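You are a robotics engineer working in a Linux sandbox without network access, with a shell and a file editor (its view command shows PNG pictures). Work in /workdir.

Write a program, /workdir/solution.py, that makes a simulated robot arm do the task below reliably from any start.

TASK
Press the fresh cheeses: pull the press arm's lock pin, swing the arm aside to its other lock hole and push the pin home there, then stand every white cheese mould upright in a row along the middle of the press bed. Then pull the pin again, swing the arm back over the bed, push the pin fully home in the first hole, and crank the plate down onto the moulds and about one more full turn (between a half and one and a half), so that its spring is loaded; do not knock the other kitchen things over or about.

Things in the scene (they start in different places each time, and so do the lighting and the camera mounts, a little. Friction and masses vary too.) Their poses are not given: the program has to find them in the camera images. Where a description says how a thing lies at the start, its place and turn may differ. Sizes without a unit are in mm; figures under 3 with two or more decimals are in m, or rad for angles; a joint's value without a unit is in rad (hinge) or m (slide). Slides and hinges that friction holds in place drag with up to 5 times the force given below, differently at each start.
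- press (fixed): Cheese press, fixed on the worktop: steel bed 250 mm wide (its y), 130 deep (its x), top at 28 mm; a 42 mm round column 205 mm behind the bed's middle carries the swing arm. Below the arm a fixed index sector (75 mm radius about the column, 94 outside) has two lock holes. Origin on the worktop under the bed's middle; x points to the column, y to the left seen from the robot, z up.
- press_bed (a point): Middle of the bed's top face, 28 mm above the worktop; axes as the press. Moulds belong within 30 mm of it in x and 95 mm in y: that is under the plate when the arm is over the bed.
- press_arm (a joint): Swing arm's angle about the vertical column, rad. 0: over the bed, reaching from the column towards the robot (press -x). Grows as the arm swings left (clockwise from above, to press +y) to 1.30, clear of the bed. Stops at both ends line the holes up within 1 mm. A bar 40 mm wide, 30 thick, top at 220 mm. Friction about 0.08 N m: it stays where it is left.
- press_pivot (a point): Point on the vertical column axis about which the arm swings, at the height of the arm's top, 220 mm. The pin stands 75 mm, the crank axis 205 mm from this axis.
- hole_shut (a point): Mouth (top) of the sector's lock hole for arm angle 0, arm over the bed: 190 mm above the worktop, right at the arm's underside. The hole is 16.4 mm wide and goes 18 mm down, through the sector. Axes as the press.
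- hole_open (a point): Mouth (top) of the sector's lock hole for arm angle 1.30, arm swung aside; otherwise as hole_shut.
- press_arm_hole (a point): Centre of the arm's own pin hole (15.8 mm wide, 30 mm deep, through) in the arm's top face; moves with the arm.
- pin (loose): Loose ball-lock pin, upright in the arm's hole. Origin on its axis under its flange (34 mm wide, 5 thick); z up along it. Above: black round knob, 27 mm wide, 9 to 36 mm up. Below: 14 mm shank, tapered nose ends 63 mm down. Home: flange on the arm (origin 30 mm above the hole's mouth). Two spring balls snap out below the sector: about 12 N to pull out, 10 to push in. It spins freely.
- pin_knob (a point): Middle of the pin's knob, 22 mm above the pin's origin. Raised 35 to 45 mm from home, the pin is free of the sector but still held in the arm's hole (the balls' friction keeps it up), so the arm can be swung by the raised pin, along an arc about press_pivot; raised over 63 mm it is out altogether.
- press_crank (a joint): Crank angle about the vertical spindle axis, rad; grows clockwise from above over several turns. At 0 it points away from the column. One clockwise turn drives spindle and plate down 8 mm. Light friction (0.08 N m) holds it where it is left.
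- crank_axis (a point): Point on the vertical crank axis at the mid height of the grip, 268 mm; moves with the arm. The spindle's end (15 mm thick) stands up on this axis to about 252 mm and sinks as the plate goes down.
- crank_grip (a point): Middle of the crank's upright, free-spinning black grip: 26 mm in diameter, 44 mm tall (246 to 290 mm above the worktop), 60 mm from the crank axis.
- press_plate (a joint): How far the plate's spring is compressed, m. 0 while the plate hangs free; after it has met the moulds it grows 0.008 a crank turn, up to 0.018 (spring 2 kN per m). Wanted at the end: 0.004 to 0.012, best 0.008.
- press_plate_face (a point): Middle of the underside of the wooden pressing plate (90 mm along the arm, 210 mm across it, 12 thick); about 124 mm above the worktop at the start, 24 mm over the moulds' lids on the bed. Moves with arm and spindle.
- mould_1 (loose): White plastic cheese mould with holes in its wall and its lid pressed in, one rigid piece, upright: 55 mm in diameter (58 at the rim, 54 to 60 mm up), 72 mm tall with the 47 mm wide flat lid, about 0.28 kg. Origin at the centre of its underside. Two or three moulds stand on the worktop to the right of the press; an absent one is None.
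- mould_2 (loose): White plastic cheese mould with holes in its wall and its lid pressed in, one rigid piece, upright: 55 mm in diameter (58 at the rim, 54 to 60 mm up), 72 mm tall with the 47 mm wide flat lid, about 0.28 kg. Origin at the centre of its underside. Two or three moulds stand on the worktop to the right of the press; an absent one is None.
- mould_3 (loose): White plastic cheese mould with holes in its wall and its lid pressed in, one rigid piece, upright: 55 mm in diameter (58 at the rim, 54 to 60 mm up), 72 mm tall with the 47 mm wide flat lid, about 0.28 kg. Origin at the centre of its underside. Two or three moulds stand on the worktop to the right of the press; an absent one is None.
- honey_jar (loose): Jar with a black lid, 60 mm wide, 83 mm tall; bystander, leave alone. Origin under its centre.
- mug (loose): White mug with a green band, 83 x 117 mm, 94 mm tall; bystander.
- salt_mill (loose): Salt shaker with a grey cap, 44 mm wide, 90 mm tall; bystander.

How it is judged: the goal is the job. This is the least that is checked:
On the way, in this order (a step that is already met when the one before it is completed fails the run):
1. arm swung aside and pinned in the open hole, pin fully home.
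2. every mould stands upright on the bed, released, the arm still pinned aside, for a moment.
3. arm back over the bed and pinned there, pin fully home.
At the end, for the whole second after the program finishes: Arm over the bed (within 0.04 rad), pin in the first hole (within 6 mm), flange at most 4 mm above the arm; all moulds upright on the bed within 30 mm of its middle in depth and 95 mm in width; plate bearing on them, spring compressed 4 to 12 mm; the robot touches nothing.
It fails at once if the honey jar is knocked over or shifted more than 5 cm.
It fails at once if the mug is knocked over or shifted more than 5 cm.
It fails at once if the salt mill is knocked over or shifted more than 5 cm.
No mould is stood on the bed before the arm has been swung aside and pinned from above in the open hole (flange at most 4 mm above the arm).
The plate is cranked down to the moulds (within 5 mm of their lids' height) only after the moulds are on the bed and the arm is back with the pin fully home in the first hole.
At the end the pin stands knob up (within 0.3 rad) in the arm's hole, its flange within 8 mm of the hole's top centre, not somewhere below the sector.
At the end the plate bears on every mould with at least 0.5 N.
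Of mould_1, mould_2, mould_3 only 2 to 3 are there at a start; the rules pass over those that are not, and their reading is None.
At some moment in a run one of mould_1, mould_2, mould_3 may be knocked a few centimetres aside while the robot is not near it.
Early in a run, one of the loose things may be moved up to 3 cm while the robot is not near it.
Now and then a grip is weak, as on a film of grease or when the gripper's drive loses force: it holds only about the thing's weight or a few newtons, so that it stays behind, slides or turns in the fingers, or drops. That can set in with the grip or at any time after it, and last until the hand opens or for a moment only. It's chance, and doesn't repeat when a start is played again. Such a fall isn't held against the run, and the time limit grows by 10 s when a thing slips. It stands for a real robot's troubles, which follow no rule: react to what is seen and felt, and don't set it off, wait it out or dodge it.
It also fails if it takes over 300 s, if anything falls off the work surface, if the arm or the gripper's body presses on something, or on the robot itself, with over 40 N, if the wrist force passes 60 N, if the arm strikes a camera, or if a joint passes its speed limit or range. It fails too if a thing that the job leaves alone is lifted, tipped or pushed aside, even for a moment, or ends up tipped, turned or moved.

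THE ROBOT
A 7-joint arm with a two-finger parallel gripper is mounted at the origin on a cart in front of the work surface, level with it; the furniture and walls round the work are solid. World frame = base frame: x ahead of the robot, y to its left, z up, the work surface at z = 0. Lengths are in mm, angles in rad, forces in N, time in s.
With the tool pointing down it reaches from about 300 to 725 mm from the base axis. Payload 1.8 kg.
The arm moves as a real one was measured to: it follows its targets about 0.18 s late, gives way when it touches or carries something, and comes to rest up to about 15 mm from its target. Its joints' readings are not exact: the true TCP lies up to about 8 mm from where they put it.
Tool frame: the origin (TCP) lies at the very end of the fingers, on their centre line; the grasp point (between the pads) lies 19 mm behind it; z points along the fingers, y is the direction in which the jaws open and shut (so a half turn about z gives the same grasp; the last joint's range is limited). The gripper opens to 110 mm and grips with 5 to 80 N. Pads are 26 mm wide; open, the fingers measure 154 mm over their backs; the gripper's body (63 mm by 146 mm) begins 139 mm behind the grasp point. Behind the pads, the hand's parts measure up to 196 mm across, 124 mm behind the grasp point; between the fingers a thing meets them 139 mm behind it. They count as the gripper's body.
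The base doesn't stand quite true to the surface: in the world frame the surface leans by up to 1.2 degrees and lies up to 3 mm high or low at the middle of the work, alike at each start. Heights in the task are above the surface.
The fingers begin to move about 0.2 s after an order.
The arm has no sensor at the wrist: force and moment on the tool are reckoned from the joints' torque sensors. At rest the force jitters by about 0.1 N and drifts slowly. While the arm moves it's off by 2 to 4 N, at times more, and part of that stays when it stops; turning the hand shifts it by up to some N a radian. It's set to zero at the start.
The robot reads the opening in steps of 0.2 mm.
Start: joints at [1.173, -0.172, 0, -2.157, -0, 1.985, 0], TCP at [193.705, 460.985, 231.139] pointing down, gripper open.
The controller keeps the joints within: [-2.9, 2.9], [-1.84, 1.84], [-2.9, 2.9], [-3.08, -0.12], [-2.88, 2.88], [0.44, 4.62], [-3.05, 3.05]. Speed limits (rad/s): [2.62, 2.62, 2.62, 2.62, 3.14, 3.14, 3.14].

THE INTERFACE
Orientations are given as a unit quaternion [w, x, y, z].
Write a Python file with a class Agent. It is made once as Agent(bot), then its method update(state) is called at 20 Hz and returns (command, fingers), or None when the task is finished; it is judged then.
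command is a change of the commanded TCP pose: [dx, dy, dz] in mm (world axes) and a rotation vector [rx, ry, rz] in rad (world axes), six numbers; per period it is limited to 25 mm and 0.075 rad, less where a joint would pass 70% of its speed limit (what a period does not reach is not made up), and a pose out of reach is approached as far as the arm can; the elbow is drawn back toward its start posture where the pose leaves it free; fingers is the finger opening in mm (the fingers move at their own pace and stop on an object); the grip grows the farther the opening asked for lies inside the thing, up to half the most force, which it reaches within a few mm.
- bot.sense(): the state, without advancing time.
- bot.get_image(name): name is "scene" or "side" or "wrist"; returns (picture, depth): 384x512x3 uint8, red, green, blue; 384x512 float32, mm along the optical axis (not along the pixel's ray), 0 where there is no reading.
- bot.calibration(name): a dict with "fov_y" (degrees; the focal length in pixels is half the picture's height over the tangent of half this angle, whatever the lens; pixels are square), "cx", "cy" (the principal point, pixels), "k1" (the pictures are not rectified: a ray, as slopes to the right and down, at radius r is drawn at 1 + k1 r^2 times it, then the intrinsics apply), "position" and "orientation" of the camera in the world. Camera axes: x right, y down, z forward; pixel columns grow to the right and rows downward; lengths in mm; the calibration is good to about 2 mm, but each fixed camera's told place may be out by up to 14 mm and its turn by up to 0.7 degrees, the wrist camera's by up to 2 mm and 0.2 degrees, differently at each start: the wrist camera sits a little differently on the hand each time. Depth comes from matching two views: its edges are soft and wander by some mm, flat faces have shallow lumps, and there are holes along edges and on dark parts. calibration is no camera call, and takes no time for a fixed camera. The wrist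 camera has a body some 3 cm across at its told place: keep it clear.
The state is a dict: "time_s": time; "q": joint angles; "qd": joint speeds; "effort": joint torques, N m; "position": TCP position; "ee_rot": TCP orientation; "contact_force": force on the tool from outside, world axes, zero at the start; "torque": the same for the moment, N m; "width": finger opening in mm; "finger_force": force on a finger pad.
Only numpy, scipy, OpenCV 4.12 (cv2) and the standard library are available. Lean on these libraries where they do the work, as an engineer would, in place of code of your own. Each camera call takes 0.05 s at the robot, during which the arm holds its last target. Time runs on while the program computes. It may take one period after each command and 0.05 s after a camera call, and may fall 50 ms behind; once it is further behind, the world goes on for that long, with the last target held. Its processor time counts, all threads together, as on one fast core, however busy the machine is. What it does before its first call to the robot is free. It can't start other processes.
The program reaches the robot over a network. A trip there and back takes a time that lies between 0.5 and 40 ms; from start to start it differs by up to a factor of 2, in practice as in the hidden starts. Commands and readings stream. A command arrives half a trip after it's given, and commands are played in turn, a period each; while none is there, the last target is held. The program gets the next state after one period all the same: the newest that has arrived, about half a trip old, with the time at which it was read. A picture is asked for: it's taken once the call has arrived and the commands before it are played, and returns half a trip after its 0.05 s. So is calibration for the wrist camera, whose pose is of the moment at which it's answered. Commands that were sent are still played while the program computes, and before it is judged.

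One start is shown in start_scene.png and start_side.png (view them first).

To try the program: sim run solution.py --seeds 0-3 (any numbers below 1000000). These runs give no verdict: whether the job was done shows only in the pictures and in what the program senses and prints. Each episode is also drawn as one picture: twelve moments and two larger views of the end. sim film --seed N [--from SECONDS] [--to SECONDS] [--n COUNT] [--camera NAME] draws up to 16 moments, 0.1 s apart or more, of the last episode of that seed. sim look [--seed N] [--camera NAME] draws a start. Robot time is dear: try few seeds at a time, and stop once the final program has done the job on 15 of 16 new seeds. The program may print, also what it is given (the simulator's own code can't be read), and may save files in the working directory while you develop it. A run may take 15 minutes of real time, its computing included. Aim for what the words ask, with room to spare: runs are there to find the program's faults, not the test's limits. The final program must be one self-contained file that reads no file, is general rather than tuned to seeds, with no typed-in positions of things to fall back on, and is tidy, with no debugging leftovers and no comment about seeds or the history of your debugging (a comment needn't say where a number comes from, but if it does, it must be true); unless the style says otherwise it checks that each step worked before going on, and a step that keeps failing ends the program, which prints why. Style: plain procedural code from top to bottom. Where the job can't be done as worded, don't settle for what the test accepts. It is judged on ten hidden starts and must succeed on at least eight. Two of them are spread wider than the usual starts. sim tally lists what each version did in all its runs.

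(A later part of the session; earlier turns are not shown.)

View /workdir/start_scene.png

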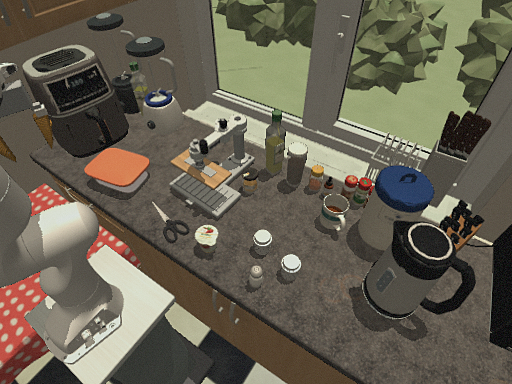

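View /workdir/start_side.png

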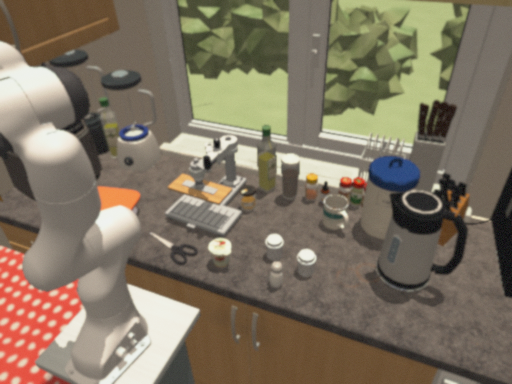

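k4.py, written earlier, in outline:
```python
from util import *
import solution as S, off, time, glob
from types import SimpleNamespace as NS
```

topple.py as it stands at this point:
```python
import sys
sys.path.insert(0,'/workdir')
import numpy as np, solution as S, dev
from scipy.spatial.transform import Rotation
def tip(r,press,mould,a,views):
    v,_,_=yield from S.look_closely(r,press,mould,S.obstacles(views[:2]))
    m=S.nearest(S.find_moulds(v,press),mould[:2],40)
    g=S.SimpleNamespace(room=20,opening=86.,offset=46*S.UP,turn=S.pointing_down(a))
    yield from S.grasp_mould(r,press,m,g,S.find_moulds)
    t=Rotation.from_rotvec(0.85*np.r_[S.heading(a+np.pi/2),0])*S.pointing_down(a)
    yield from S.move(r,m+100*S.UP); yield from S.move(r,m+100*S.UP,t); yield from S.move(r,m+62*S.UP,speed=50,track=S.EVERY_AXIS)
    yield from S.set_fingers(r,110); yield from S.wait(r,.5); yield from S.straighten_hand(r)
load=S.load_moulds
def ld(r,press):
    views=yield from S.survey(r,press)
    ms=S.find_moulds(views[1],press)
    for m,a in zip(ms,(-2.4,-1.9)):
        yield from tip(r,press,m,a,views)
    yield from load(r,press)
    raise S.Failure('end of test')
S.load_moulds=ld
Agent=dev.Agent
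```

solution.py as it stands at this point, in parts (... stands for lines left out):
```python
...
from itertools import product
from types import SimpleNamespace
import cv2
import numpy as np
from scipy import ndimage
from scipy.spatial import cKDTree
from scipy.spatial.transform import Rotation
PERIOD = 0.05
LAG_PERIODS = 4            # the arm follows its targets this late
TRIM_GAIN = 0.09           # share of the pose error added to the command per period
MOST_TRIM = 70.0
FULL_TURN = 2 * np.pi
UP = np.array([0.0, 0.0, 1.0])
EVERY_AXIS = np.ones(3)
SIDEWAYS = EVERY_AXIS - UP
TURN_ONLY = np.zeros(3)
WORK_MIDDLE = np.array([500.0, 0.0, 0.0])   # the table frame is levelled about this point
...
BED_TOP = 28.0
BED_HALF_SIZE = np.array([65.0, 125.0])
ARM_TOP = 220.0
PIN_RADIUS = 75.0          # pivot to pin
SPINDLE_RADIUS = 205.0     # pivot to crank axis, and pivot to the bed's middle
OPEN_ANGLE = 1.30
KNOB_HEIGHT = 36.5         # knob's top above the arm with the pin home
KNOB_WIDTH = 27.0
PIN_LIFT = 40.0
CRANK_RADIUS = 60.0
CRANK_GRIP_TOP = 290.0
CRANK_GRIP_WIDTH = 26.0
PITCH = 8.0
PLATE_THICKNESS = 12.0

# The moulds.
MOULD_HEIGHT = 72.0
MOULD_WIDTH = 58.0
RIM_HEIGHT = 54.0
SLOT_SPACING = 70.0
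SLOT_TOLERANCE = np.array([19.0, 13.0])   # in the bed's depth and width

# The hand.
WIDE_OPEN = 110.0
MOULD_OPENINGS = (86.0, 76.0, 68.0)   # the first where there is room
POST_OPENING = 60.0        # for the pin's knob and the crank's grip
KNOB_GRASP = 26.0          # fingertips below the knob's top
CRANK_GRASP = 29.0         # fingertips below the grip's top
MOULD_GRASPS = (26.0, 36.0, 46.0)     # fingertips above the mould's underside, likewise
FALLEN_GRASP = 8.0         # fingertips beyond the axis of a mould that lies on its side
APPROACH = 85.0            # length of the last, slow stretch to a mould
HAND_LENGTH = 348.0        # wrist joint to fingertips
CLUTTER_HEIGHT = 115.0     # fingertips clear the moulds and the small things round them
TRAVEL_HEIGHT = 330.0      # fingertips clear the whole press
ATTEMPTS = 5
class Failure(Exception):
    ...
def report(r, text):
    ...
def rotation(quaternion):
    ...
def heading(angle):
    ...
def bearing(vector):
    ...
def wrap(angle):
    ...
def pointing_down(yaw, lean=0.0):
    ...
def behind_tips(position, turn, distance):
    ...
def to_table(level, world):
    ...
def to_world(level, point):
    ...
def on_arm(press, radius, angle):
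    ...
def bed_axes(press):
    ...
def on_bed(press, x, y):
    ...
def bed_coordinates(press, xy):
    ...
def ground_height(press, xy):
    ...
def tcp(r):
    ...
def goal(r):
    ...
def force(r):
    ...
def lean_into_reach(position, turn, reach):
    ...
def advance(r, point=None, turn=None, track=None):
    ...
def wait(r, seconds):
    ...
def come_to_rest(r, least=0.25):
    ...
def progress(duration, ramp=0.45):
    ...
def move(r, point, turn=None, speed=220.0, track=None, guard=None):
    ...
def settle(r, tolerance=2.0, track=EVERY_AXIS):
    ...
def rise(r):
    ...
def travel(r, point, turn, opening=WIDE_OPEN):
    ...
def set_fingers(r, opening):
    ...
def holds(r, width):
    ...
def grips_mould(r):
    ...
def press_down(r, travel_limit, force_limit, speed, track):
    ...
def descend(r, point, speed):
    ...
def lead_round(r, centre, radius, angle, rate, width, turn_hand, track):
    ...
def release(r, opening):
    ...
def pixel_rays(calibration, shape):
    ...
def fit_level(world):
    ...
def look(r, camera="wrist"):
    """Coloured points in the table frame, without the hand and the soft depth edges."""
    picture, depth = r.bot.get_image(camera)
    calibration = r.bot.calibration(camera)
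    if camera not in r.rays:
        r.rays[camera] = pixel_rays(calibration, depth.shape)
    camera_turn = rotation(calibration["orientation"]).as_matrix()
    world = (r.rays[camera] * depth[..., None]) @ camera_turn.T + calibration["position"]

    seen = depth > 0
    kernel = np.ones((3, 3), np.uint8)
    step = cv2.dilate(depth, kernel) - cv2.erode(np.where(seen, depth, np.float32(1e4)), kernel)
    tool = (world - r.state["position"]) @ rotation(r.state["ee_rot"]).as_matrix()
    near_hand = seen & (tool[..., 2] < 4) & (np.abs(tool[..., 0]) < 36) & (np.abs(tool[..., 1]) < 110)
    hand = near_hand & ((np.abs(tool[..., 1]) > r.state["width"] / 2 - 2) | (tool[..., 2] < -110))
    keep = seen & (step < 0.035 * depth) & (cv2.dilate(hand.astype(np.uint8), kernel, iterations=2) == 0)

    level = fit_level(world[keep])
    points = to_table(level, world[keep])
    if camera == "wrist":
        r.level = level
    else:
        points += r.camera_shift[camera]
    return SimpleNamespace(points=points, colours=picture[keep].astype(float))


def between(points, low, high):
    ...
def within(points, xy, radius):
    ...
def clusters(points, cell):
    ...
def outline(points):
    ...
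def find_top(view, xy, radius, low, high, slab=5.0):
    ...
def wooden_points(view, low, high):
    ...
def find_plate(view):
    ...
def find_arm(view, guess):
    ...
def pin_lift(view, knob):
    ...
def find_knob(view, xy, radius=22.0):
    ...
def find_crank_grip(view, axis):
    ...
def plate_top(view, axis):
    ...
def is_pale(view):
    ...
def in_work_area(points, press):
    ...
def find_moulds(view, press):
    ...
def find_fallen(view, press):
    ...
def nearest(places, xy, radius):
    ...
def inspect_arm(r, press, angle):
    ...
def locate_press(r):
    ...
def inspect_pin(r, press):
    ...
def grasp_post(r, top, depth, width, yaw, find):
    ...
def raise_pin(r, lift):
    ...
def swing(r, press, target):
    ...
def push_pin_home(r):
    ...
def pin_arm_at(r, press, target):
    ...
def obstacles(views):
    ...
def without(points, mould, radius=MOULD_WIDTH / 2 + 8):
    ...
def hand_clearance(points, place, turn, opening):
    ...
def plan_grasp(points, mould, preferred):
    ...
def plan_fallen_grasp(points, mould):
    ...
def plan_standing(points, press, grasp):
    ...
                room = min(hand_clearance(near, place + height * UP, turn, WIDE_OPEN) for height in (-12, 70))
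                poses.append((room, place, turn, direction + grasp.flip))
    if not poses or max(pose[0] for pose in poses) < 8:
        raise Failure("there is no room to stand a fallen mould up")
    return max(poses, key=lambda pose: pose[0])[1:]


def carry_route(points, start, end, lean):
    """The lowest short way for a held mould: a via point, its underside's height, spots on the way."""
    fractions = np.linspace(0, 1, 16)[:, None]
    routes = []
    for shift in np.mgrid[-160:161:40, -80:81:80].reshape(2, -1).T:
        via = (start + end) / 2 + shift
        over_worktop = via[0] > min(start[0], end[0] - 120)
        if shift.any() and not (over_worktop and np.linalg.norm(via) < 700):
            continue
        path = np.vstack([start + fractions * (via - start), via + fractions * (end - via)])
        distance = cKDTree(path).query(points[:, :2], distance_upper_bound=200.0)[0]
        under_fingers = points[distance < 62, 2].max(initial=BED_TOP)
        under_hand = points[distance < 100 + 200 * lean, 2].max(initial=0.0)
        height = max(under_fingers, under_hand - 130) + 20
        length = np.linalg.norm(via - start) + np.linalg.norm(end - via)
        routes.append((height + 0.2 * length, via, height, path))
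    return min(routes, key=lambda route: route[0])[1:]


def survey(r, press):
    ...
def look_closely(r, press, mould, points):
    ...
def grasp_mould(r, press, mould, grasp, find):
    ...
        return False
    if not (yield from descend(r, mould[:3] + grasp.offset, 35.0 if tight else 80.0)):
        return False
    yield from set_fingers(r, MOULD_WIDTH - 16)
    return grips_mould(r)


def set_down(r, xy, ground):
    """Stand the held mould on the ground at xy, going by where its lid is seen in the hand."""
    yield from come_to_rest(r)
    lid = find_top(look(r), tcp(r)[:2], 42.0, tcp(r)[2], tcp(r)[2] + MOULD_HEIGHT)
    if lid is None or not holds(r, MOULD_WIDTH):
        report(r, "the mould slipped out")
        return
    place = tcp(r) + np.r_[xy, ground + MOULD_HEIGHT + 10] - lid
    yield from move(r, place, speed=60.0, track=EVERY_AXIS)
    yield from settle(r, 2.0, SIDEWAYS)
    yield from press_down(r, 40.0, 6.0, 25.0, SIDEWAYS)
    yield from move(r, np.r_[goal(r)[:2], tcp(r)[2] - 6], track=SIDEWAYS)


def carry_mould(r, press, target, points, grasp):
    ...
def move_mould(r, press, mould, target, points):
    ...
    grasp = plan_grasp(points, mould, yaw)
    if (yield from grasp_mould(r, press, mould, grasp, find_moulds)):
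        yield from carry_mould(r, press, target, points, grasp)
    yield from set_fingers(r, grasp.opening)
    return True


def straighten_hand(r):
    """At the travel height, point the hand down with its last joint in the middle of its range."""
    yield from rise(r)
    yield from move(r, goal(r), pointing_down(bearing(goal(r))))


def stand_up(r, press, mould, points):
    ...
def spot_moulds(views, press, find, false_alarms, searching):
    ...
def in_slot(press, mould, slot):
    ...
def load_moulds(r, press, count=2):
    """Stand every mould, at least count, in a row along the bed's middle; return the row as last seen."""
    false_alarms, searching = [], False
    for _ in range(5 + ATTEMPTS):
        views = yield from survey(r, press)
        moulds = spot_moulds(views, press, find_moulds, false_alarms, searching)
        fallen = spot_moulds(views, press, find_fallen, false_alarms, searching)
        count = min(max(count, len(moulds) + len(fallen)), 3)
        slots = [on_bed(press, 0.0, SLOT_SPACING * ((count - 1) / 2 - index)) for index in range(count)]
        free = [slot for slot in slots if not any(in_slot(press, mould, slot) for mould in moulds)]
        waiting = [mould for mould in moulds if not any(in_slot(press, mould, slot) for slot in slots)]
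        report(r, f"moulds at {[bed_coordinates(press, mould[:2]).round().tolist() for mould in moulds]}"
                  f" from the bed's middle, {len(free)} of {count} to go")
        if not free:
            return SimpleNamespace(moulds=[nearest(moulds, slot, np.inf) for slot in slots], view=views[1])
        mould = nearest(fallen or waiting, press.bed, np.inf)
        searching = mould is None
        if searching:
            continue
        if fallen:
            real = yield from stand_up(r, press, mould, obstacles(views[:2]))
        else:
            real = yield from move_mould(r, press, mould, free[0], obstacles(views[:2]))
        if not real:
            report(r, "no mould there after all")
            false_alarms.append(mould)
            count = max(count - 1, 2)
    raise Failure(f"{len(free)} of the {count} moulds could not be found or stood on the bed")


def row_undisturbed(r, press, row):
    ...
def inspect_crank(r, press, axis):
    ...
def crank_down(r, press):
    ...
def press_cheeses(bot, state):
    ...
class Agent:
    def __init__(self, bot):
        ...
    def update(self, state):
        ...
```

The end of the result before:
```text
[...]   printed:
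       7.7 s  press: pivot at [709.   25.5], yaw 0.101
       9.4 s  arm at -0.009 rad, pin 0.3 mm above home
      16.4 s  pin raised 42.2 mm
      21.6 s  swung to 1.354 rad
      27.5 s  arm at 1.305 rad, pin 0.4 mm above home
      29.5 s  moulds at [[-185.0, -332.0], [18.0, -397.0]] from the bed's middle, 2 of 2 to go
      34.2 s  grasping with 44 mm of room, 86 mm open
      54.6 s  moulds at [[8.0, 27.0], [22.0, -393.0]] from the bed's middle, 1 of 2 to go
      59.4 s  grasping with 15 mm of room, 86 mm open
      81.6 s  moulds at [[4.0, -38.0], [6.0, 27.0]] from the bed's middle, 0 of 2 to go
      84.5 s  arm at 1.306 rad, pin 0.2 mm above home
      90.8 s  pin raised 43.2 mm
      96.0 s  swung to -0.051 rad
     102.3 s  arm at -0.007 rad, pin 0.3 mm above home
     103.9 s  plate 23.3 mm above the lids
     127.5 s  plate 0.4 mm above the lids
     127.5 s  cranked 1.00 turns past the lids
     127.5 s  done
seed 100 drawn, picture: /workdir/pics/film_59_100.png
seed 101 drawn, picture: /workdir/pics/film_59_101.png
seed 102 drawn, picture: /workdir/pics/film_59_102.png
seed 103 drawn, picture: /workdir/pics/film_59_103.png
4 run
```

```bash
cd /workdir; sim run solution.py --seeds 104-115 > data/final.txt; grep -vE "grasping with [2-9][0-9] |grasping with (inf|1[0-9][0-9])|swung|printed|drawn" data/final.txt | sed "s/ from the bed's middle//; s/(forces.*limit)//"; sim film --seed 100 --from 28 --to 125 --n 2 --camera scene; python3 -c "
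import cv2,glob;f=glob.glob('/workdir/pics/part*_100.png');print(f,cv2.imread(f[0]).shape)"
```

```text
seed 104: ran (144.07 s, 1.25 s of it while the program computed)
  peaks : {'wrist_N': 30.03, 'joint_speed': 0.45}
       7.7 s  press: pivot at [726.   20.3], yaw -0.129
       9.4 s  arm at -0.017 rad, pin 0.4 mm above home
      16.1 s  pin raised 41.2 mm
      27.5 s  arm at 1.299 rad, pin 0.2 mm above home
      29.4 s  moulds at [[-71.0, -368.0], [32.0, -237.0]], 2 of 2 to go
      52.1 s  moulds at [[8.0, 32.0], [-22.0, -378.0]], 1 of 2 to go
      64.5 s  the grip on the mould is weak
      64.9 s  the mould slipped out
      71.1 s  moulds at [[8.0, 31.0], [-24.0, -374.0]], 1 of 2 to go
      97.7 s  moulds at [[7.0, -37.0], [9.0, 31.0]], 0 of 2 to go
      99.8 s  arm at 1.290 rad, pin 0.3 mm above home
     106.2 s  pin raised 38.5 mm
     117.6 s  arm at -0.019 rad, pin 0.3 mm above home
     119.2 s  plate 23.3 mm above the lids
     142.7 s  plate 0.1 mm above the lids
     142.7 s  cranked 1.00 turns past the lids
     142.7 s  done
seed 105: ran (145.83 s, 1.23 s of it while the program computed)
  peaks : {'wrist_N': 27.94, 'joint_speed': 0.44}
       7.6 s  press: pivot at [724.4  70.1], yaw 0.001
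       9.3 s  arm at -0.000 rad, pin 0.1 mm above home
      16.2 s  pin raised 42.0 mm
      27.3 s  arm at 1.304 rad, pin 0.1 mm above home
      29.2 s  moulds at [[-40.0, -395.0], [-4.0, -228.0]], 2 of 2 to go
      33.3 s  no mould there after all
      37.0 s  moulds at [[-46.0, -208.0], [-41.0, -395.0]], 2 of 2 to go
      71.1 s  moulds at [[6.0, 35.0], [-41.0, -395.0]], 1 of 2 to go
      97.4 s  moulds at [[5.0, -38.0], [7.0, 37.0]], 0 of 2 to go
     100.3 s  arm at 1.303 rad, pin 0.1 mm above home
     106.7 s  pin raised 40.7 mm
     118.2 s  arm at 0.000 rad, pin 0.2 mm above home
     119.7 s  plate 23.3 mm above the lids
     144.5 s  plate -0.1 mm above the lids
     144.5 s  cranked 1.00 turns past the lids
     144.5 s  done
seed 106: ran (138.14 s, 0.91 s of it while the program computed)
  peaks : {'wrist_N': 28.68, 'joint_speed': 0.43}
       7.8 s  press: pivot at [734.6 -13.8], yaw -0.015
       9.6 s  arm at -0.004 rad, pin 0.4 mm above home
      15.8 s  the pin slipped in the fingers
      19.1 s  arm at -0.005 rad, pin 0.5 mm above home
      25.8 s  pin raised 41.6 mm
      37.0 s  arm at 1.308 rad, pin 0.4 mm above home
      39.0 s  moulds at [[-171.0, -422.0], [-30.0, -378.0]], 2 of 2 to go
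      63.1 s  moulds at [[6.0, 27.0], [-107.0, -398.0]], 1 of 2 to go
      89.7 s  moulds at [[7.0, -40.0], [8.0, 27.0]], 0 of 2 to go
      92.7 s  arm at 1.306 rad, pin 0.6 mm above home
      98.8 s  pin raised 42.5 mm
     110.4 s  arm at -0.005 rad, pin 0.4 mm above home
     111.9 s  plate 25.4 mm above the lids
     136.8 s  plate 0.4 mm above the lids
     136.8 s  cranked 0.99 turns past the lids
     136.8 s  done
seed 107: ran (148.11 s, 1.42 s of it while the program computed)
  peaks : {'wrist_N': 31.73, 'joint_speed': 0.39}
       7.8 s  press: pivot at [724.4  41.6], yaw 0.068
       9.5 s  arm at 0.004 rad, pin 0.5 mm above home
      16.2 s  pin raised 41.5 mm
      27.6 s  arm at 1.302 rad, pin 0.5 mm above home
      29.5 s  moulds at [[-144.0, -508.0], [-38.0, -283.0]], 2 of 2 to go
      53.5 s  moulds at [[9.0, 29.0], [-143.0, -507.0]], 1 of 2 to go
      80.5 s  moulds at [[6.0, -40.0], [33.0, 59.0]], 1 of 2 to go
      98.9 s  moulds at [[5.0, 30.0], [7.0, -40.0]], 0 of 2 to go
     101.2 s  arm at 1.310 rad, pin 0.5 mm above home
     107.3 s  pin raised 42.3 mm
     118.8 s  arm at -0.017 rad, pin 0.4 mm above home
     120.3 s  plate 25.9 mm above the lids
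     146.7 s  plate 0.1 mm above the lids
     146.7 s  cranked 0.99 turns past the lids
     146.7 s  done
seed 108: ran (145.45 s, 1.21 s of it while the program computed)
  peaks : {'wrist_N': 28.82, 'joint_speed': 0.45}
       7.5 s  press: pivot at [729.6  30.1], yaw -0.054
       9.3 s  arm at -0.006 rad, pin 0.4 mm above home
      15.8 s  pin raised 41.0 mm
      27.1 s  arm at 1.295 rad, pin 0.4 mm above home
      29.0 s  moulds at [[-50.0, -384.0], [140.0, -347.0]], 2 of 2 to go
      52.9 s  moulds at [[7.0, 30.0], [-48.0, -384.0]], 1 of 2 to go
      79.2 s  moulds at [[7.0, -40.0], [13.0, 63.0]], 1 of 2 to go
      98.4 s  moulds at [[7.0, -40.0], [6.0, 31.0]], 0 of 2 to go
     100.6 s  arm at 1.297 rad, pin 0.2 mm above home
     106.9 s  pin raised 42.6 mm
     118.4 s  arm at -0.010 rad, pin 0.4 mm above home
     120.0 s  plate 24.5 mm above the lids
     144.1 s  plate 0.2 mm above the lids
     144.1 s  cranked 1.00 turns past the lids
     144.1 s  done
seed 109: ran (152.0 s, 1.26 s of it while the program computed)
  peaks : {'wrist_N': 28.01, 'joint_speed': 0.44}
       7.6 s  press: pivot at [720.8  44.8], yaw -0.056
       9.3 s  arm at -0.002 rad, pin 0.3 mm above home
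      16.1 s  pin raised 41.7 mm
      27.3 s  arm at 1.299 rad, pin 0.4 mm above home
      29.2 s  moulds at [[-106.0, -336.0], [-23.0, -508.0], [147.0, -338.0]], 3 of 3 to go
      54.6 s  moulds at [[8.0, 63.0], [-20.0, -508.0], [145.0, -337.0]], 2 of 3 to go
      78.7 s  moulds at [[6.0, -2.0], [8.0, 63.0], [-22.0, -508.0]], 1 of 3 to go
     105.0 s  moulds at [[7.0, -74.0], [5.0, -4.0], [7.0, 63.0]], 0 of 3 to go
     107.9 s  arm at 1.308 rad, pin 0.5 mm above home
     113.9 s  pin raised 41.9 mm
     125.3 s  arm at -0.006 rad, pin 0.3 mm above home
     126.8 s  plate 23.8 mm above the lids
     150.6 s  plate 0.1 mm above the lids
     150.6 s  cranked 0.99 turns past the lids
     150.6 s  done
seed 110: ran (127.42 s, 0.81 s of it while the program computed)
  peaks : {'wrist_N': 28.1, 'joint_speed': 0.44}
       7.6 s  press: pivot at [732.   31.6], yaw 0.011
       9.3 s  arm at 0.007 rad, pin 0.4 mm above home
      16.0 s  pin raised 41.8 mm
      27.1 s  arm at 1.321 rad, pin 0.2 mm above home
      29.1 s  moulds at [[-179.0, -330.0], [66.0, -382.0]], 2 of 2 to go
      54.6 s  moulds at [[4.0, 27.0], [72.0, -330.0]], 1 of 2 to go
      77.6 s  moulds at [[5.0, -39.0], [4.0, 27.0]], 0 of 2 to go
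      80.5 s  arm at 1.322 rad, pin 0.5 mm above home
      86.8 s  pin raised 40.8 mm
      98.3 s  arm at 0.019 rad, pin 0.3 mm above home
      99.9 s  plate 26.4 mm above the lids
     126.0 s  plate 0.4 mm above the lids
     126.0 s  cranked 0.99 turns past the lids
     126.0 s  done
seed 111: ran (128.7 s, 0.84 s of it while the program computed)
  peaks : {'wrist_N': 31.57, 'joint_speed': 0.35}
       7.6 s  press: pivot at [705.7  10. ], yaw 0.047
       9.3 s  arm at 0.002 rad, pin 0.3 mm above home
      16.6 s  pin raised 35.6 mm
      18.7 s  pin raised 40.5 mm
      30.0 s  arm at 1.310 rad, pin 0.3 mm above home
      31.9 s  moulds at [[31.0, -190.0], [-100.0, -320.0]], 2 of 2 to go
      55.0 s  moulds at [[6.0, 29.0], [-97.0, -320.0]], 1 of 2 to go
      80.7 s  moulds at [[6.0, -39.0], [6.0, 29.0]], 0 of 2 to go
      83.6 s  arm at 1.302 rad, pin 0.2 mm above home
      89.9 s  pin raised 41.8 mm
     101.4 s  arm at -0.006 rad, pin 0.4 mm above home
     103.0 s  plate 25.1 mm above the lids
     127.3 s  plate -0.1 mm above the lids
     127.3 s  cranked 0.99 turns past the lids
     127.3 s  done
seed 112: ran (122.72 s, 2.04 s of it while the program computed)
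  peaks : {'wrist_N': 58.63, 'joint_speed': 0.39}
       7.4 s  press: pivot at [703.8  27.4], yaw -0.147
       9.2 s  arm at 0.004 rad, pin 0.4 mm above home
      16.4 s  pin raised 41.3 mm
      27.5 s  arm at 1.303 rad, pin 0.4 mm above home
      29.4 s  moulds at [[-38.0, -330.0], [19.0, -469.0], [167.0, -251.0]], 3 of 3 to go
      53.5 s  moulds at [[5.0, 64.0], [-38.0, -332.0], [20.0, -470.0]], 2 of 3 to go
      79.5 s  moulds at [[20.0, -469.0]], 3 of 3 to go
     114.9 s  moulds at [[6.0, 71.0]], 2 of 3 to go
     115.9 s  moulds at [[6.0, 71.0]], 2 of 3 to go
     116.9 s  moulds at [[7.0, 72.0]], 2 of 3 to go
     118.0 s  moulds at [[6.0, 71.0]], 2 of 3 to go
     119.0 s  moulds at [[7.0, 71.0]], 2 of 3 to go
     120.0 s  moulds at [[8.0, 73.0]], 2 of 3 to go
     121.1 s  moulds at [[6.0, 71.0]], 2 of 3 to go
     121.1 s  giving up: 2 of the 3 moulds could not be found or stood on the bed
seed 113: ran (128.65 s, 0.84 s of it while the program computed)
  peaks : {'wrist_N': 31.17, 'joint_speed': 0.35}
       7.6 s  press: pivot at [704.5   4. ], yaw 0.030
       9.4 s  arm at -0.003 rad, pin 0.3 mm above home
      16.7 s  pin raised 40.7 mm
      27.9 s  arm at 1.306 rad, pin 0.0 mm above home
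      29.8 s  moulds at [[-67.0, -404.0], [65.0, -258.0]], 2 of 2 to go
      52.5 s  moulds at [[7.0, 29.0], [-67.0, -406.0]], 1 of 2 to go
      79.1 s  moulds at [[6.0, -39.0], [7.0, 29.0]], 0 of 2 to go
      82.1 s  arm at 1.306 rad, pin 0.0 mm above home
      88.4 s  pin raised 41.7 mm
      99.8 s  arm at -0.002 rad, pin -0.1 mm above home
     101.4 s  plate 26.1 mm above the lids
     127.3 s  plate -0.2 mm above the lids
     127.3 s  cranked 0.99 turns past the lids
     127.3 s  done
seed 114: ran (156.37 s, 1.11 s of it while the program computed)
  peaks : {'wrist_N': 27.93, 'joint_speed': 0.38}
       7.6 s  press: pivot at [725.4   9.5], yaw 0.051
       9.4 s  arm at -0.002 rad, pin 0.4 mm above home
      16.2 s  pin raised 42.3 mm
      27.5 s  arm at 1.304 rad, pin 0.4 mm above home
      29.4 s  moulds at [[-132.0, -210.0], [-213.0, -340.0], [-39.0, -385.0]], 3 of 3 to go
      54.1 s  moulds at [[4.0, 65.0], [-213.0, -341.0], [-39.0, -387.0]], 2 of 3 to go
      58.9 s  grasping with 10 mm of room, 86 mm open
      82.6 s  moulds at [[5.0, 63.0], [6.0, -6.0], [-211.0, -340.0]], 1 of 3 to go
     109.1 s  moulds at [[5.0, 64.0], [6.0, -7.0], [6.0, -75.0]], 0 of 3 to go
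     112.1 s  arm at 1.300 rad, pin 0.4 mm above home
     118.1 s  pin raised 42.0 mm
     129.6 s  arm at -0.009 rad, pin 0.4 mm above home
     131.2 s  plate 21.9 mm above the lids
     155.0 s  plate 0.0 mm above the lids
     155.0 s  cranked 1.00 turns past the lids
     155.0 s  done
seed 115: ran (185.48 s, 1.99 s of it while the program computed)
  peaks : {'wrist_N': 31.25, 'joint_speed': 0.4}
       7.0 s  press: pivot at [726.4  57.4], yaw 0.087
       8.8 s  arm at -0.007 rad, pin 0.3 mm above home
      15.7 s  pin raised 41.8 mm
      26.9 s  arm at 1.304 rad, pin 0.5 mm above home
      28.9 s  moulds at [[-20.0, -214.0], [-113.0, -479.0], [86.0, -256.0]], 3 of 3 to go
      52.2 s  moulds at [[-18.0, 108.0], [-113.0, -480.0], [85.0, -257.0]], 3 of 3 to go
      62.0 s  the grip on the mould is weak
      70.5 s  moulds at [[-15.0, 106.0], [-110.0, -480.0], [87.0, -258.0]], 3 of 3 to go
      88.0 s  moulds at [[8.0, 63.0], [-112.0, -479.0], [84.0, -257.0]], 2 of 3 to go
     109.5 s  moulds at [[5.0, -6.0], [10.0, 63.0], [-114.0, -479.0]], 1 of 3 to go
     135.8 s  moulds at [[4.0, -5.0], [9.0, 63.0], [6.0, -77.0]], 0 of 3 to go
     138.8 s  arm at 1.305 rad, pin 0.5 mm above home
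     144.9 s  pin raised 42.2 mm
     156.5 s  arm at -0.011 rad, pin 0.2 mm above home
     158.0 s  plate 25.7 mm above the lids
     184.1 s  plate 0.3 mm above the lids
     184.1 s  cranked 0.99 turns past the lids
     184.1 s  done
12 run
picture: /workdir/pics/part_4_100.png
['/workdir/pics/part_4_100.png'] (450, 1200, 3)
```

```bash
cd /workdir; grep -A14 -E "^seed (112|105):" data/final.txt | cut -c1-150; sim film --seed 112 --from 58 --to 80 --n 16 --camera wrist; sim film --seed 112 --from 64 --to 114 --n 16 --camera scene
```

```text
seed 105: ran (145.83 s, 1.23 s of it while the program computed)
  peaks (forces smoothed over 0.04 s; joint_speed as a share of its limit): {'wrist_N': 27.94, 'joint_speed': 0.44}
  printed:
       7.6 s  press: pivot at [724.4  70.1], yaw 0.001
       9.3 s  arm at -0.000 rad, pin 0.1 mm above home
      16.2 s  pin raised 42.0 mm
      21.3 s  swung to 1.343 rad
      27.3 s  arm at 1.304 rad, pin 0.1 mm above home
      29.2 s  moulds at [[-40.0, -395.0], [-4.0, -228.0]] from the bed's middle, 2 of 2 to go
      33.3 s  no mould there after all
      37.0 s  moulds at [[-46.0, -208.0], [-41.0, -395.0]] from the bed's middle, 2 of 2 to go
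      41.4 s  grasping with 25 mm of room, 86 mm open
      71.1 s  moulds at [[6.0, 35.0], [-41.0, -395.0]] from the bed's middle, 1 of 2 to go
      75.9 s  grasping with 23 mm of room, 86 mm open
      97.4 s  moulds at [[5.0, -38.0], [7.0, 37.0]] from the bed's middle, 0 of 2 to go
--
seed 112: ran (122.72 s, 2.04 s of it while the program computed)
  peaks (forces smoothed over 0.04 s; joint_speed as a share of its limit): {'wrist_N': 58.63, 'joint_speed': 0.39}
  printed:
       7.4 s  press: pivot at [703.8  27.4], yaw -0.147
       9.2 s  arm at 0.004 rad, pin 0.4 mm above home
      16.4 s  pin raised 41.3 mm
      21.5 s  swung to 1.341 rad
      27.5 s  arm at 1.303 rad, pin 0.4 mm above home
      29.4 s  moulds at [[-38.0, -330.0], [19.0, -469.0], [167.0, -251.0]] from the bed's middle, 3 of 3 to go
      33.8 s  grasping with 22 mm of room, 86 mm open
      53.5 s  moulds at [[5.0, 64.0], [-38.0, -332.0], [20.0, -470.0]] from the bed's middle, 2 of 3 to go
      58.0 s  grasping with 53 mm of room, 86 mm open
      79.5 s  moulds at [[20.0, -469.0]] from the bed's middle, 3 of 3 to go
      84.6 s  grasping with 23 mm of room, 86 mm open
     114.9 s  moulds at [[6.0, 71.0]] from the bed's middle, 2 of 3 to go
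picture: /workdir/pics/part_5_112.png
picture: /workdir/pics/part_6_112.png
```

View /workdir/pics/part_5_112.png

View /workdir/pics/part_6_112.png

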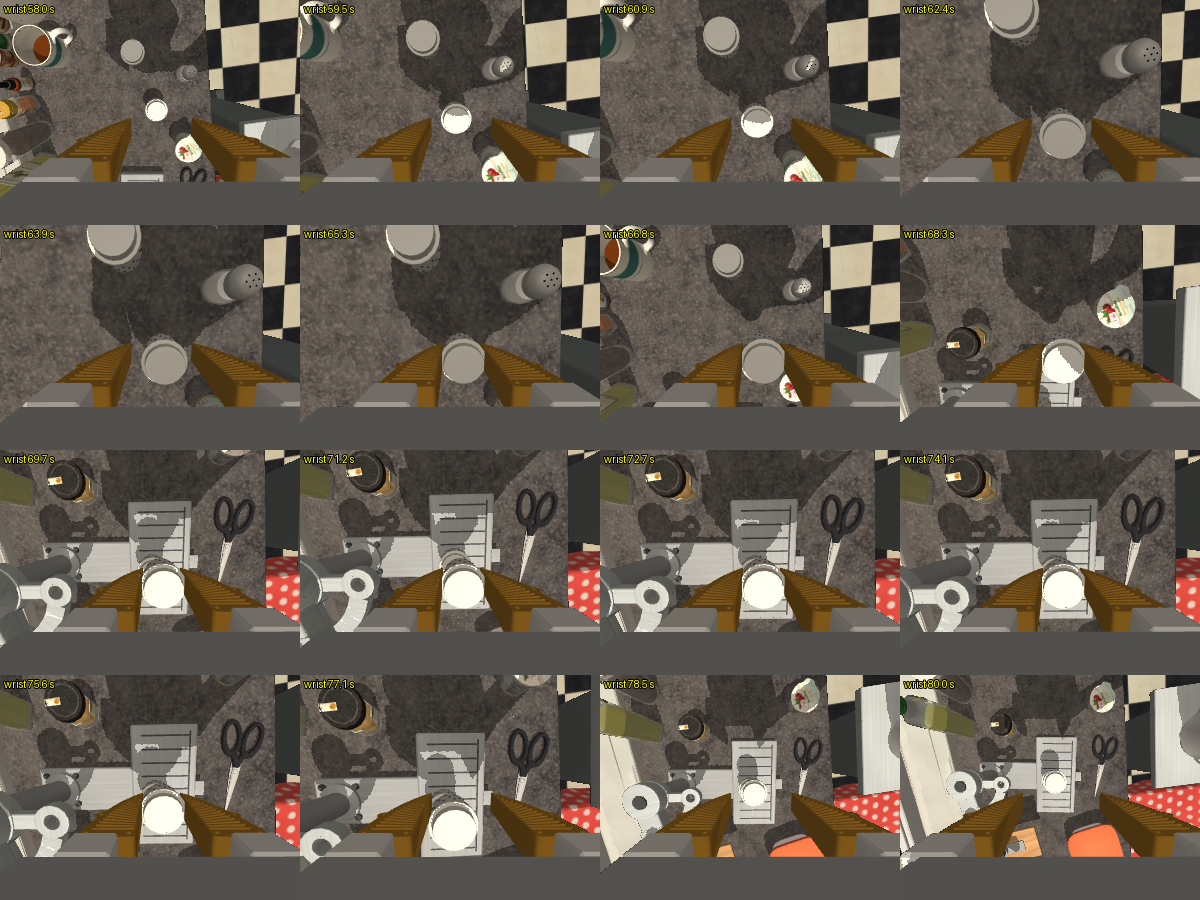

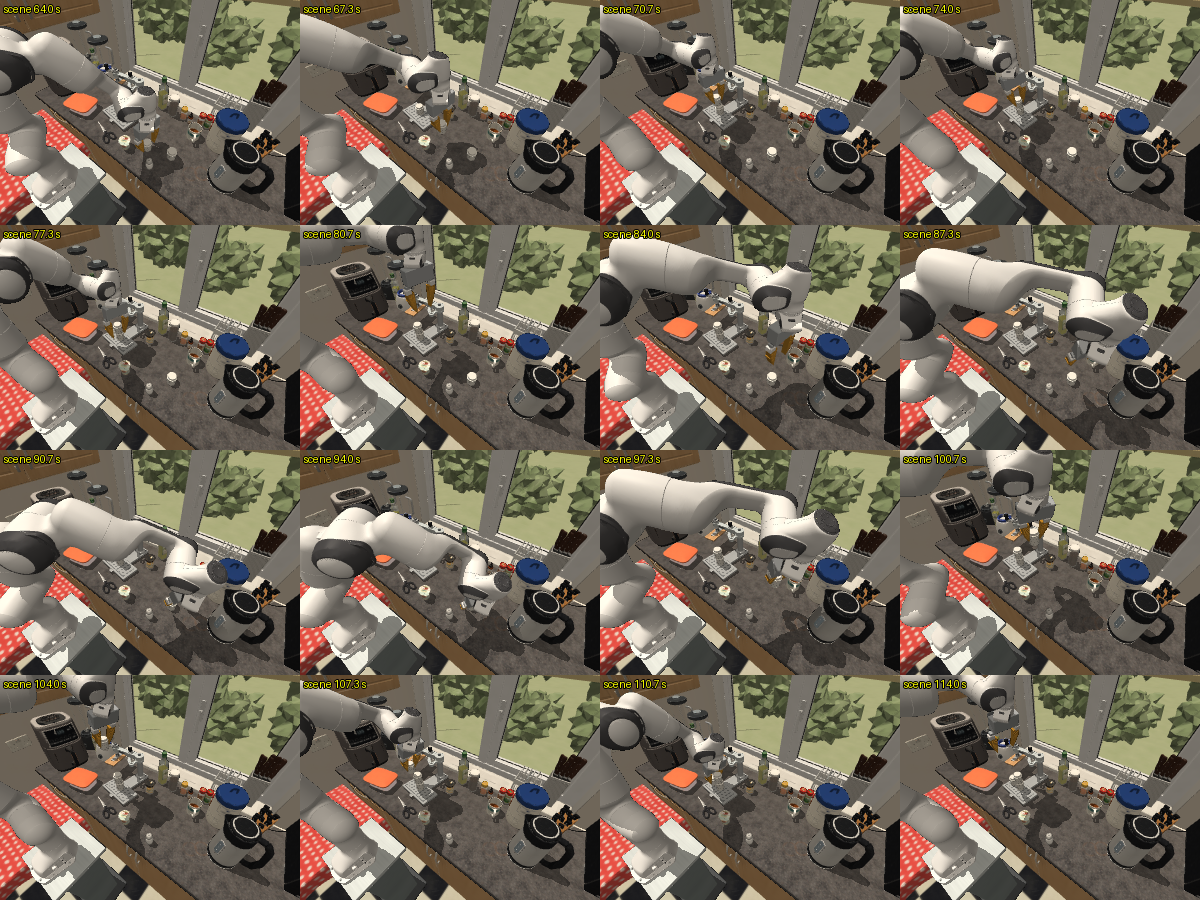

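```bash
cd /workdir; cat > k9.py <<'E'
from k4 import *
for f in ('4520','1039','2279','7500','0704','6993','9652','7527','4897','7000'):
  log,shots=pickle.load(open(f'data/run_{f}.pkl','rb'))
  for k,(n,im,c,st) in enumerate(shots):
    if n=='wrist' and st['width']>80 and 200<st['position'][2]<315 and st['time_s']>29:
        r,v=off.mk(n,im,c,st); t=S.tcp(r)
        for name,p in (('raw',v.points),('obs',S.obstacles([v]))):
            g=p[S.within(p,t[:2],110)&(p[:,2]>135)]
            if len(g): print(f,round(st['time_s']),name,len(g),((S.to_world(r.level,g)-st['position'])@R(st['ee_rot']))[:4].round().tolist())
E
python3 k9.py
```

```text
1039 35 raw 7 [[7.0, -41.0, -77.0], [6.0, -40.0, -77.0], [6.0, -41.0, -77.0], [5.0, -41.0, -90.0]]
1039 59 raw 1 [[9.0, -41.0, -81.0]]
2279 53 raw 16 [[-86.0, -64.0, 123.0], [-87.0, -64.0, 123.0], [-89.0, -64.0, 123.0], [-89.0, -63.0, 124.0]]
2279 53 obs 4 [[-90.0, -59.0, 121.0], [-95.0, -58.0, 121.0], [-85.0, -64.0, 121.0], [-90.0, -64.0, 121.0]]
0704 34 raw 3130 [[-24.0, -103.0, 161.0], [-24.0, -101.0, 161.0], [-24.0, -100.0, 161.0], [-23.0, -98.0, 157.0]]
0704 34 obs 433 [[-22.0, -104.0, 162.0], [-22.0, -104.0, 157.0], [-22.0, -104.0, 152.0], [-23.0, -99.0, 162.0]]
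0704 63 raw 7 [[11.0, -41.0, -93.0], [11.0, -40.0, -96.0], [9.0, -41.0, -97.0], [11.0, -40.0, -102.0]]
9652 34 raw 859 [[-57.0, -51.0, 99.0], [-57.0, -50.0, 99.0], [-58.0, -49.0, 101.0], [-58.0, -51.0, 99.0]]
9652 34 obs 111 [[-57.0, -46.0, 101.0], [-58.0, -46.0, 96.0], [-61.0, -44.0, 101.0], [-62.0, -43.0, 96.0]]
9652 56 raw 9 [[7.0, -41.0, -73.0], [6.0, -40.0, -75.0], [5.0, -40.0, -75.0], [9.0, -41.0, -88.0]]
9652 77 raw 6 [[10.0, -40.0, -91.0], [11.0, -40.0, -93.0], [10.0, -40.0, -92.0], [10.0, -40.0, -93.0]]
7527 74 raw 612 [[93.0, -58.0, 70.0], [92.0, -60.0, 70.0], [93.0, -59.0, 71.0], [93.0, -58.0, 72.0]]
7527 74 obs 68 [[82.0, -52.0, 73.0], [82.0, -52.0, 68.0], [77.0, -55.0, 73.0], [78.0, -55.0, 68.0]]
4897 36 raw 229 [[-78.0, -60.0, 101.0], [-78.0, -60.0, 100.0], [-79.0, -60.0, 98.0], [-81.0, -59.0, 102.0]]
4897 36 obs 46 [[-77.0, -58.0, 100.0], [-77.0, -58.0, 90.0], [-81.0, -55.0, 71.0], [-86.0, -52.0, 76.0]]
7000 35 raw 1 [[-4.0, -41.0, -10.0]]
```

```bash
cd /workdir; cp solution.py data/v3.py; python3 - <<'E'
s=open('solution.py').read()
def rep(a,b):
    global s
    assert s.count(a)==1,(s.count(a),a)
    s=s.replace(a,b)
def block(a,b,new):
    global s
    i=s.index(a); j=s.index(b,i); s=s[:i]+new+s[j:]
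rep('''    hand = near_hand & ((np.abs(tool[..., 1]) > r.state["width"] / 2 - 2) | (tool[..., 2] < -110))
''','''    held_half_width = r.state["width"] / 2 - 2 if r.state["finger_force"] > 1.0 else 0.0
    hand = near_hand & ((np.abs(tool[..., 1]) >= held_half_width) | (tool[..., 2] < -110))
''')
rep("SLOT_SPACING = 70.0\n","KNOCK_REACH = 75.0         # how far a mould may be knocked while the hand is away\nSLOT_SPACING = 70.0\n")
rep("def carry_route(points, start, end, lean):","def carry_route(points, others, start, end, lean):")
rep('''        height = max(under_fingers, under_hand - 130) + 20
''','''        lids = [other[2] + MOULD_HEIGHT for other in others if within(path, other[:2], 62 + KNOCK_REACH).any()]
        height = max(under_fingers, under_hand - 130, *lids) + 20
''')
block('def set_down(','def straighten_hand(','''def carry(r, xy, height, turn=None):
    """One straight leg with a held mould; tell whether the grip is still firm."""
    return (yield from move(r, np.r_[xy, height], turn, 140.0, EVERY_AXIS, guard=grips_mould))


def slot_is_clear(r, slot):
    yield from come_to_rest(r)
    points = look(r).points
    in_the_way = points[between(points, BED_TOP + 12, BED_TOP + MOULD_HEIGHT + 6)]
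    return within(in_the_way, slot, MOULD_WIDTH / 2 + 3).sum() < 60


def set_down(r, xy, ground):
    """Stand the held mould on the ground at xy, going by where its lid is seen in the hand.

    Returns False, with the mould lifted again, if something is in the way.
    """
    yield from come_to_rest(r)
    lid = find_top(look(r), tcp(r)[:2], 42.0, tcp(r)[2], tcp(r)[2] + MOULD_HEIGHT)
    if lid is None or not holds(r, MOULD_WIDTH):
        report(r, "the mould slipped out")
        return True
    above, rest = goal(r), force(r)[2]
    place = tcp(r) + np.r_[xy, ground + MOULD_HEIGHT + 10] - lid
    if not (yield from move(r, place, speed=50.0, track=EVERY_AXIS, guard=lambda r: force(r)[2] - rest < 9.0)):
        yield from move(r, above, speed=100.0, track=EVERY_AXIS)
        return False
    yield from settle(r, 2.0, SIDEWAYS)
    yield from press_down(r, 40.0, 6.0, 25.0, SIDEWAYS)
    yield from move(r, np.r_[goal(r)[:2], tcp(r)[2] - 6], track=SIDEWAYS)
    return True


def carry_mould(r, press, slot, points, others, grasp):
    """Carry the held mould to its slot. If the grip goes weak or the slot is taken, stand it on a free spot."""
    start = goal(r)[:2]
    via, height, path = carry_route(points, others, start, slot, grasp.lean)
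    height += grasp.offset[2]
    turn = pointing_down(press.yaw - np.pi / 2, grasp.lean)
    # The camera sees the slot only from a little beyond it.
    bed_in_use = any(other[2] > 0 for other in others)
    lookout = on_bed(press, 0.0, min(bed_coordinates(press, slot)[1] + 55, 90.0)) if bed_in_use else slot
    firm = True
    for xy, leg_turn in ((start, None), (via, None), (lookout, turn)):
        firm = firm and (yield from carry(r, xy, height, leg_turn))
    if firm:
        clear = not bed_in_use or (yield from slot_is_clear(r, slot))
        if clear and bed_in_use:
            yield from move(r, np.r_[slot, height], speed=140.0, track=EVERY_AXIS)
        if clear and (yield from set_down(r, slot, BED_TOP)):
            return
    report(r, "the slot is taken" if firm else "the grip on the mould is weak")
    spots = [spot for spot in path if not within(points, spot, 70.0).any()] + [start]
    spot = nearest(spots if firm or bed_in_use else spots + [slot], goal(r)[:2], np.inf)
    past_via = (goal(r)[:2] - via) @ (slot - start) > 0 > (spot - via) @ (slot - start)
    for xy in [via, spot] if past_via else [spot]:
        if holds(r, MOULD_WIDTH):
            yield from move(r, np.r_[xy, goal(r)[2]], grasp.turn if xy is via else None, 140.0, EVERY_AXIS,
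                            guard=lambda r: holds(r, MOULD_WIDTH))
    if not (yield from set_down(r, spot, ground_height(press, spot))):
        raise Failure("there is no free spot for the held mould")


def move_mould(r, press, mould, slot, points, others):
    """Take the upright mould to a slot on the bed; return False if a close look shows none."""
    view, points, yaw = yield from look_closely(r, press, mould, points)
    mould = nearest(find_moulds(view, press), mould[:2], 45.0)
    if mould is None:
        return False
    points = without(points, mould)
    grasp = plan_grasp(points, mould, yaw)
    if (yield from grasp_mould(r, press, mould, grasp, find_moulds)):
        yield from carry_mould(r, press, slot, points, others, grasp)
    yield from set_fingers(r, grasp.opening)
    return True


''')
rep('''            real = yield from move_mould(r, press, mould, free[0], obstacles(views[:2]))
''','''            others = [other for other in moulds if other is not mould]
            real = yield from move_mould(r, press, mould, free[0], obstacles(views[:2]), others)
''')
open('solution.py','w').write(s)
E
awk 'length>120' solution.py; sim run solution.py --seeds 112 & sim run solution.py --seeds 105 & sim run solution.py --seeds 115; wait
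```

```text
seed 105: ran (136.25 s, 1.07 s of it while the program computed)
  peaks (forces smoothed over 0.04 s; joint_speed as a share of its limit): {'wrist_N': 26.69, 'joint_speed': 0.45}
  printed:
       7.4 s  press: pivot at [723.8  69.5], yaw -0.003
       9.2 s  arm at -0.005 rad, pin -0.1 mm above home
      15.9 s  pin raised 41.7 mm
      21.1 s  swung to 1.350 rad
      27.0 s  arm at 1.288 rad, pin 0.1 mm above home
      28.9 s  moulds at [[-39.0, -398.0], [-6.0, -226.0]] from the bed's middle, 2 of 2 to go
      33.0 s  no mould there after all
      36.7 s  moulds at [[-45.0, -209.0], [-40.0, -395.0]] from the bed's middle, 2 of 2 to go
      41.1 s  grasping with 26 mm of room, 86 mm open
      60.6 s  moulds at [[8.0, 29.0], [-40.0, -395.0]] from the bed's middle, 1 of 2 to go
      65.4 s  grasping with 23 mm of room, 86 mm open
      88.1 s  moulds at [[6.0, -38.0], [7.0, 28.0]] from the bed's middle, 0 of 2 to go
      91.0 s  arm at 1.300 rad, pin 0.3 mm above home
      97.3 s  pin raised 40.4 mm
     102.5 s  swung to -0.017 rad
     108.7 s  arm at -0.004 rad, pin 0.1 mm above home
     110.2 s  plate 23.3 mm above the lids
     134.9 s  plate -0.1 mm above the lids
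     134.9 s  cranked 1.01 turns past the lids
     134.9 s  done
seed 105 drawn, picture: /workdir/pics/film_72_105.png
1 run
seed 115: ran (172.76 s, 1.57 s of it while the program computed)
  peaks (forces smoothed over 0.04 s; joint_speed as a share of its limit): {'wrist_N': 30.07, 'joint_speed': 0.4}
  printed:
       7.0 s  press: pivot at [726.4  57.4], yaw 0.087
       8.8 s  arm at -0.007 rad, pin 0.3 mm above home
      15.6 s  pin raised 41.5 mm
      20.7 s  swung to 1.344 rad
      26.8 s  arm at 1.304 rad, pin 0.4 mm above home
      28.7 s  moulds at [[-20.0, -215.0], [-111.0, -479.0], [85.0, -260.0]] from the bed's middle, 3 of 3 to go
      32.7 s  grasping with 23 mm of room, 86 mm open
      53.6 s  moulds at [[-20.0, 108.0], [-113.0, -479.0], [85.0, -257.0]] from the bed's middle, 3 of 3 to go
      57.0 s  grasping with 21 mm of room, 86 mm open
      72.3 s  moulds at [[8.0, 63.0], [-111.0, -480.0], [86.0, -258.0]] from the bed's middle, 2 of 3 to go
      76.5 s  grasping with 21 mm of room, 86 mm open
      96.2 s  moulds at [[5.0, -5.0], [8.0, 63.0], [-114.0, -479.0]] from the bed's middle, 1 of 3 to go
     101.4 s  grasping with 71 mm of room, 86 mm open
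     123.2 s  moulds at [[5.0, -4.0], [8.0, 65.0], [5.0, -76.0]] from the bed's middle, 0 of 3 to go
     126.2 s  arm at 1.300 rad, pin 0.4 mm above home
     132.3 s  pin raised 42.8 mm
     137.5 s  swung to -0.032 rad
     143.8 s  arm at -0.010 rad, pin 0.4 mm above home
     145.3 s  plate 25.6 mm above the lids
     171.4 s  plate 0.2 mm above the lids
     171.4 s  cranked 0.99 turns past the lids
     171.4 s  done
seed 115 drawn, picture: /workdir/pics/film_73_115.png
1 run
seed 112: ran (249.38 s, 1.59 s of it while the program computed)
  peaks (forces smoothed over 0.04 s; joint_speed as a share of its limit): {'wrist_N': 30.39, 'joint_speed': 0.43}
  printed:
       7.4 s  press: pivot at [703.8  27.5], yaw -0.147
       9.2 s  arm at 0.003 rad, pin 0.3 mm above home
      16.4 s  pin raised 41.2 mm
      21.5 s  swung to 1.342 rad
      27.5 s  arm at 1.302 rad, pin 0.4 mm above home
      29.4 s  moulds at [[-38.0, -330.0], [19.0, -469.0], [167.0, -251.0]] from the bed's middle, 3 of 3 to go
      33.8 s  grasping with 23 mm of room, 86 mm open
      53.3 s  moulds at [[5.0, 64.0], [-40.0, -332.0], [19.0, -469.0]] from the bed's middle, 2 of 3 to go
      57.8 s  grasping with 52 mm of room, 86 mm open
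      71.3 s  the slot is taken
      87.3 s  moulds at [[13.0, 8.0], [-36.0, -299.0], [19.0, -469.0]] from the bed's middle, 2 of 3 to go
      92.1 s  grasping with 23 mm of room, 86 mm open
     114.9 s  moulds at [[14.0, 9.0], [6.0, 65.0], [19.0, -468.0]] from the bed's middle, 1 of 3 to go
     120.0 s  grasping with 113 mm of room, 86 mm open
     141.7 s  moulds at [[5.0, -72.0], [14.0, 9.0], [7.0, 65.0]] from the bed's middle, 0 of 3 to go
     144.7 s  arm at 1.308 rad, pin 0.4 mm above home
     149.9 s  the pin slipped in the fingers
     153.2 s  arm at 1.307 rad, pin 0.5 mm above home
     159.4 s  pin raised 42.2 mm
     164.5 s  swung to -0.051 rad
     170.8 s  arm at -0.005 rad, pin 0.2 mm above home
     170.8 s  a mould seems to have been knocked out of the row
     171.7 s  arm at -0.008 rad, pin 0.4 mm above home
     178.3 s  the pin slipped in the fingers
     181.6 s  arm at -0.015 rad, pin 0.2 mm above home
     188.8 s  pin raised 41.7 mm
     194.0 s  swung to 1.362 rad
     200.1 s  arm at 1.308 rad, pin 0.3 mm above home
     202.1 s  moulds at [[6.0, -73.0], [14.0, 9.0], [5.0, 65.0]] from the bed's middle, 0 of 3 to go
     204.3 s  arm at 1.295 rad, pin 0.5 mm above home
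     210.5 s  pin raised 41.6 mm
     215.7 s  swung to -0.051 rad
     222.0 s  arm at -0.008 rad, pin 0.4 mm above home
     223.5 s  plate 25.0 mm above the lids
     248.0 s  plate 0.1 mm above the lids
     248.0 s  cranked 0.99 turns past the lids
     248.0 s  done
seed 112 drawn, picture: /workdir/pics/film_74_112.png
1 run
```

```bash
cd /workdir; cat > rowtest.py <<'E'
import sys,pickle
sys.path.insert(0,'/workdir')
import solution as S
def row(r,press,row):
    pickle.dump((press,row,[S.look(r,'scene') for _ in range(3)]),open('/workdir/data/row.pkl','wb'))
    raise S.Failure('end of test')
S.row_undisturbed=row
Agent=S.Agent
E
sim run rowtest.py --seeds 112 | tail -9; cat > k10.py <<'E'
from k4 import *
from scipy.spatial import cKDTree
press,row,nows=pickle.load(open('data/row.pkl','rb'))
im=np.zeros((700,1200,3),np.uint8)
for lo,hi in ((34,56),(36,62),(38,78)):
  for now in nows:
    w=[]
    for P in (row.view.points,now.points):
        p=P[S.between(P,lo,hi)]; w.append(p[(abs(S.bed_coordinates(press,p[:,:2]))<S.BED_HALF_SIZE).all(1)])
    b,n=w; u=n[cKDTree(b).query(n)[0]<6]
    print(lo,hi,[(int(S.within(u,m[:2],38).sum()),int(S.within(n,m[:2],38).sum()),int(S.within(b,m[:2],38).sum())) for m in row.moulds],'stray',len(n)-len(u),len(n))
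E
python3 k10.py
```

```text
     120.1 s  grasping with 109 mm of room, 86 mm open
     141.9 s  moulds at [[6.0, -72.0], [13.0, 9.0], [7.0, 64.0]] from the bed's middle, 0 of 3 to go
     144.8 s  arm at 1.311 rad, pin 0.5 mm above home
     150.9 s  pin raised 41.7 mm
     156.1 s  swung to -0.047 rad
     162.4 s  arm at -0.002 rad, pin 0.4 mm above home
     162.4 s  giving up: end of test
seed 112 drawn, picture: /workdir/pics/film_75_112.png
1 run
34 56 [(13, 13, 33), (6, 7, 44), (59, 61, 62)] stray 9 89
34 56 [(11, 11, 33), (4, 4, 44), (60, 63, 62)] stray 7 82
34 56 [(14, 14, 33), (4, 4, 44), (65, 65, 62)] stray 4 87
36 62 [(11, 11, 34), (4, 6, 51), (61, 63, 67)] stray 9 86
36 62 [(7, 9, 34), (3, 3, 51), (61, 64, 67)] stray 7 78
36 62 [(10, 10, 34), (1, 1, 51), (65, 68, 67)] stray 6 82
38 78 [(8, 9, 49), (2, 4, 92), (95, 96, 98)] stray 9 114
38 78 [(7, 7, 49), (1, 1, 92), (94, 97, 98)] stray 4 106
38 78 [(7, 7, 49), (1, 1, 92), (94, 98, 98)] stray 6 108
```

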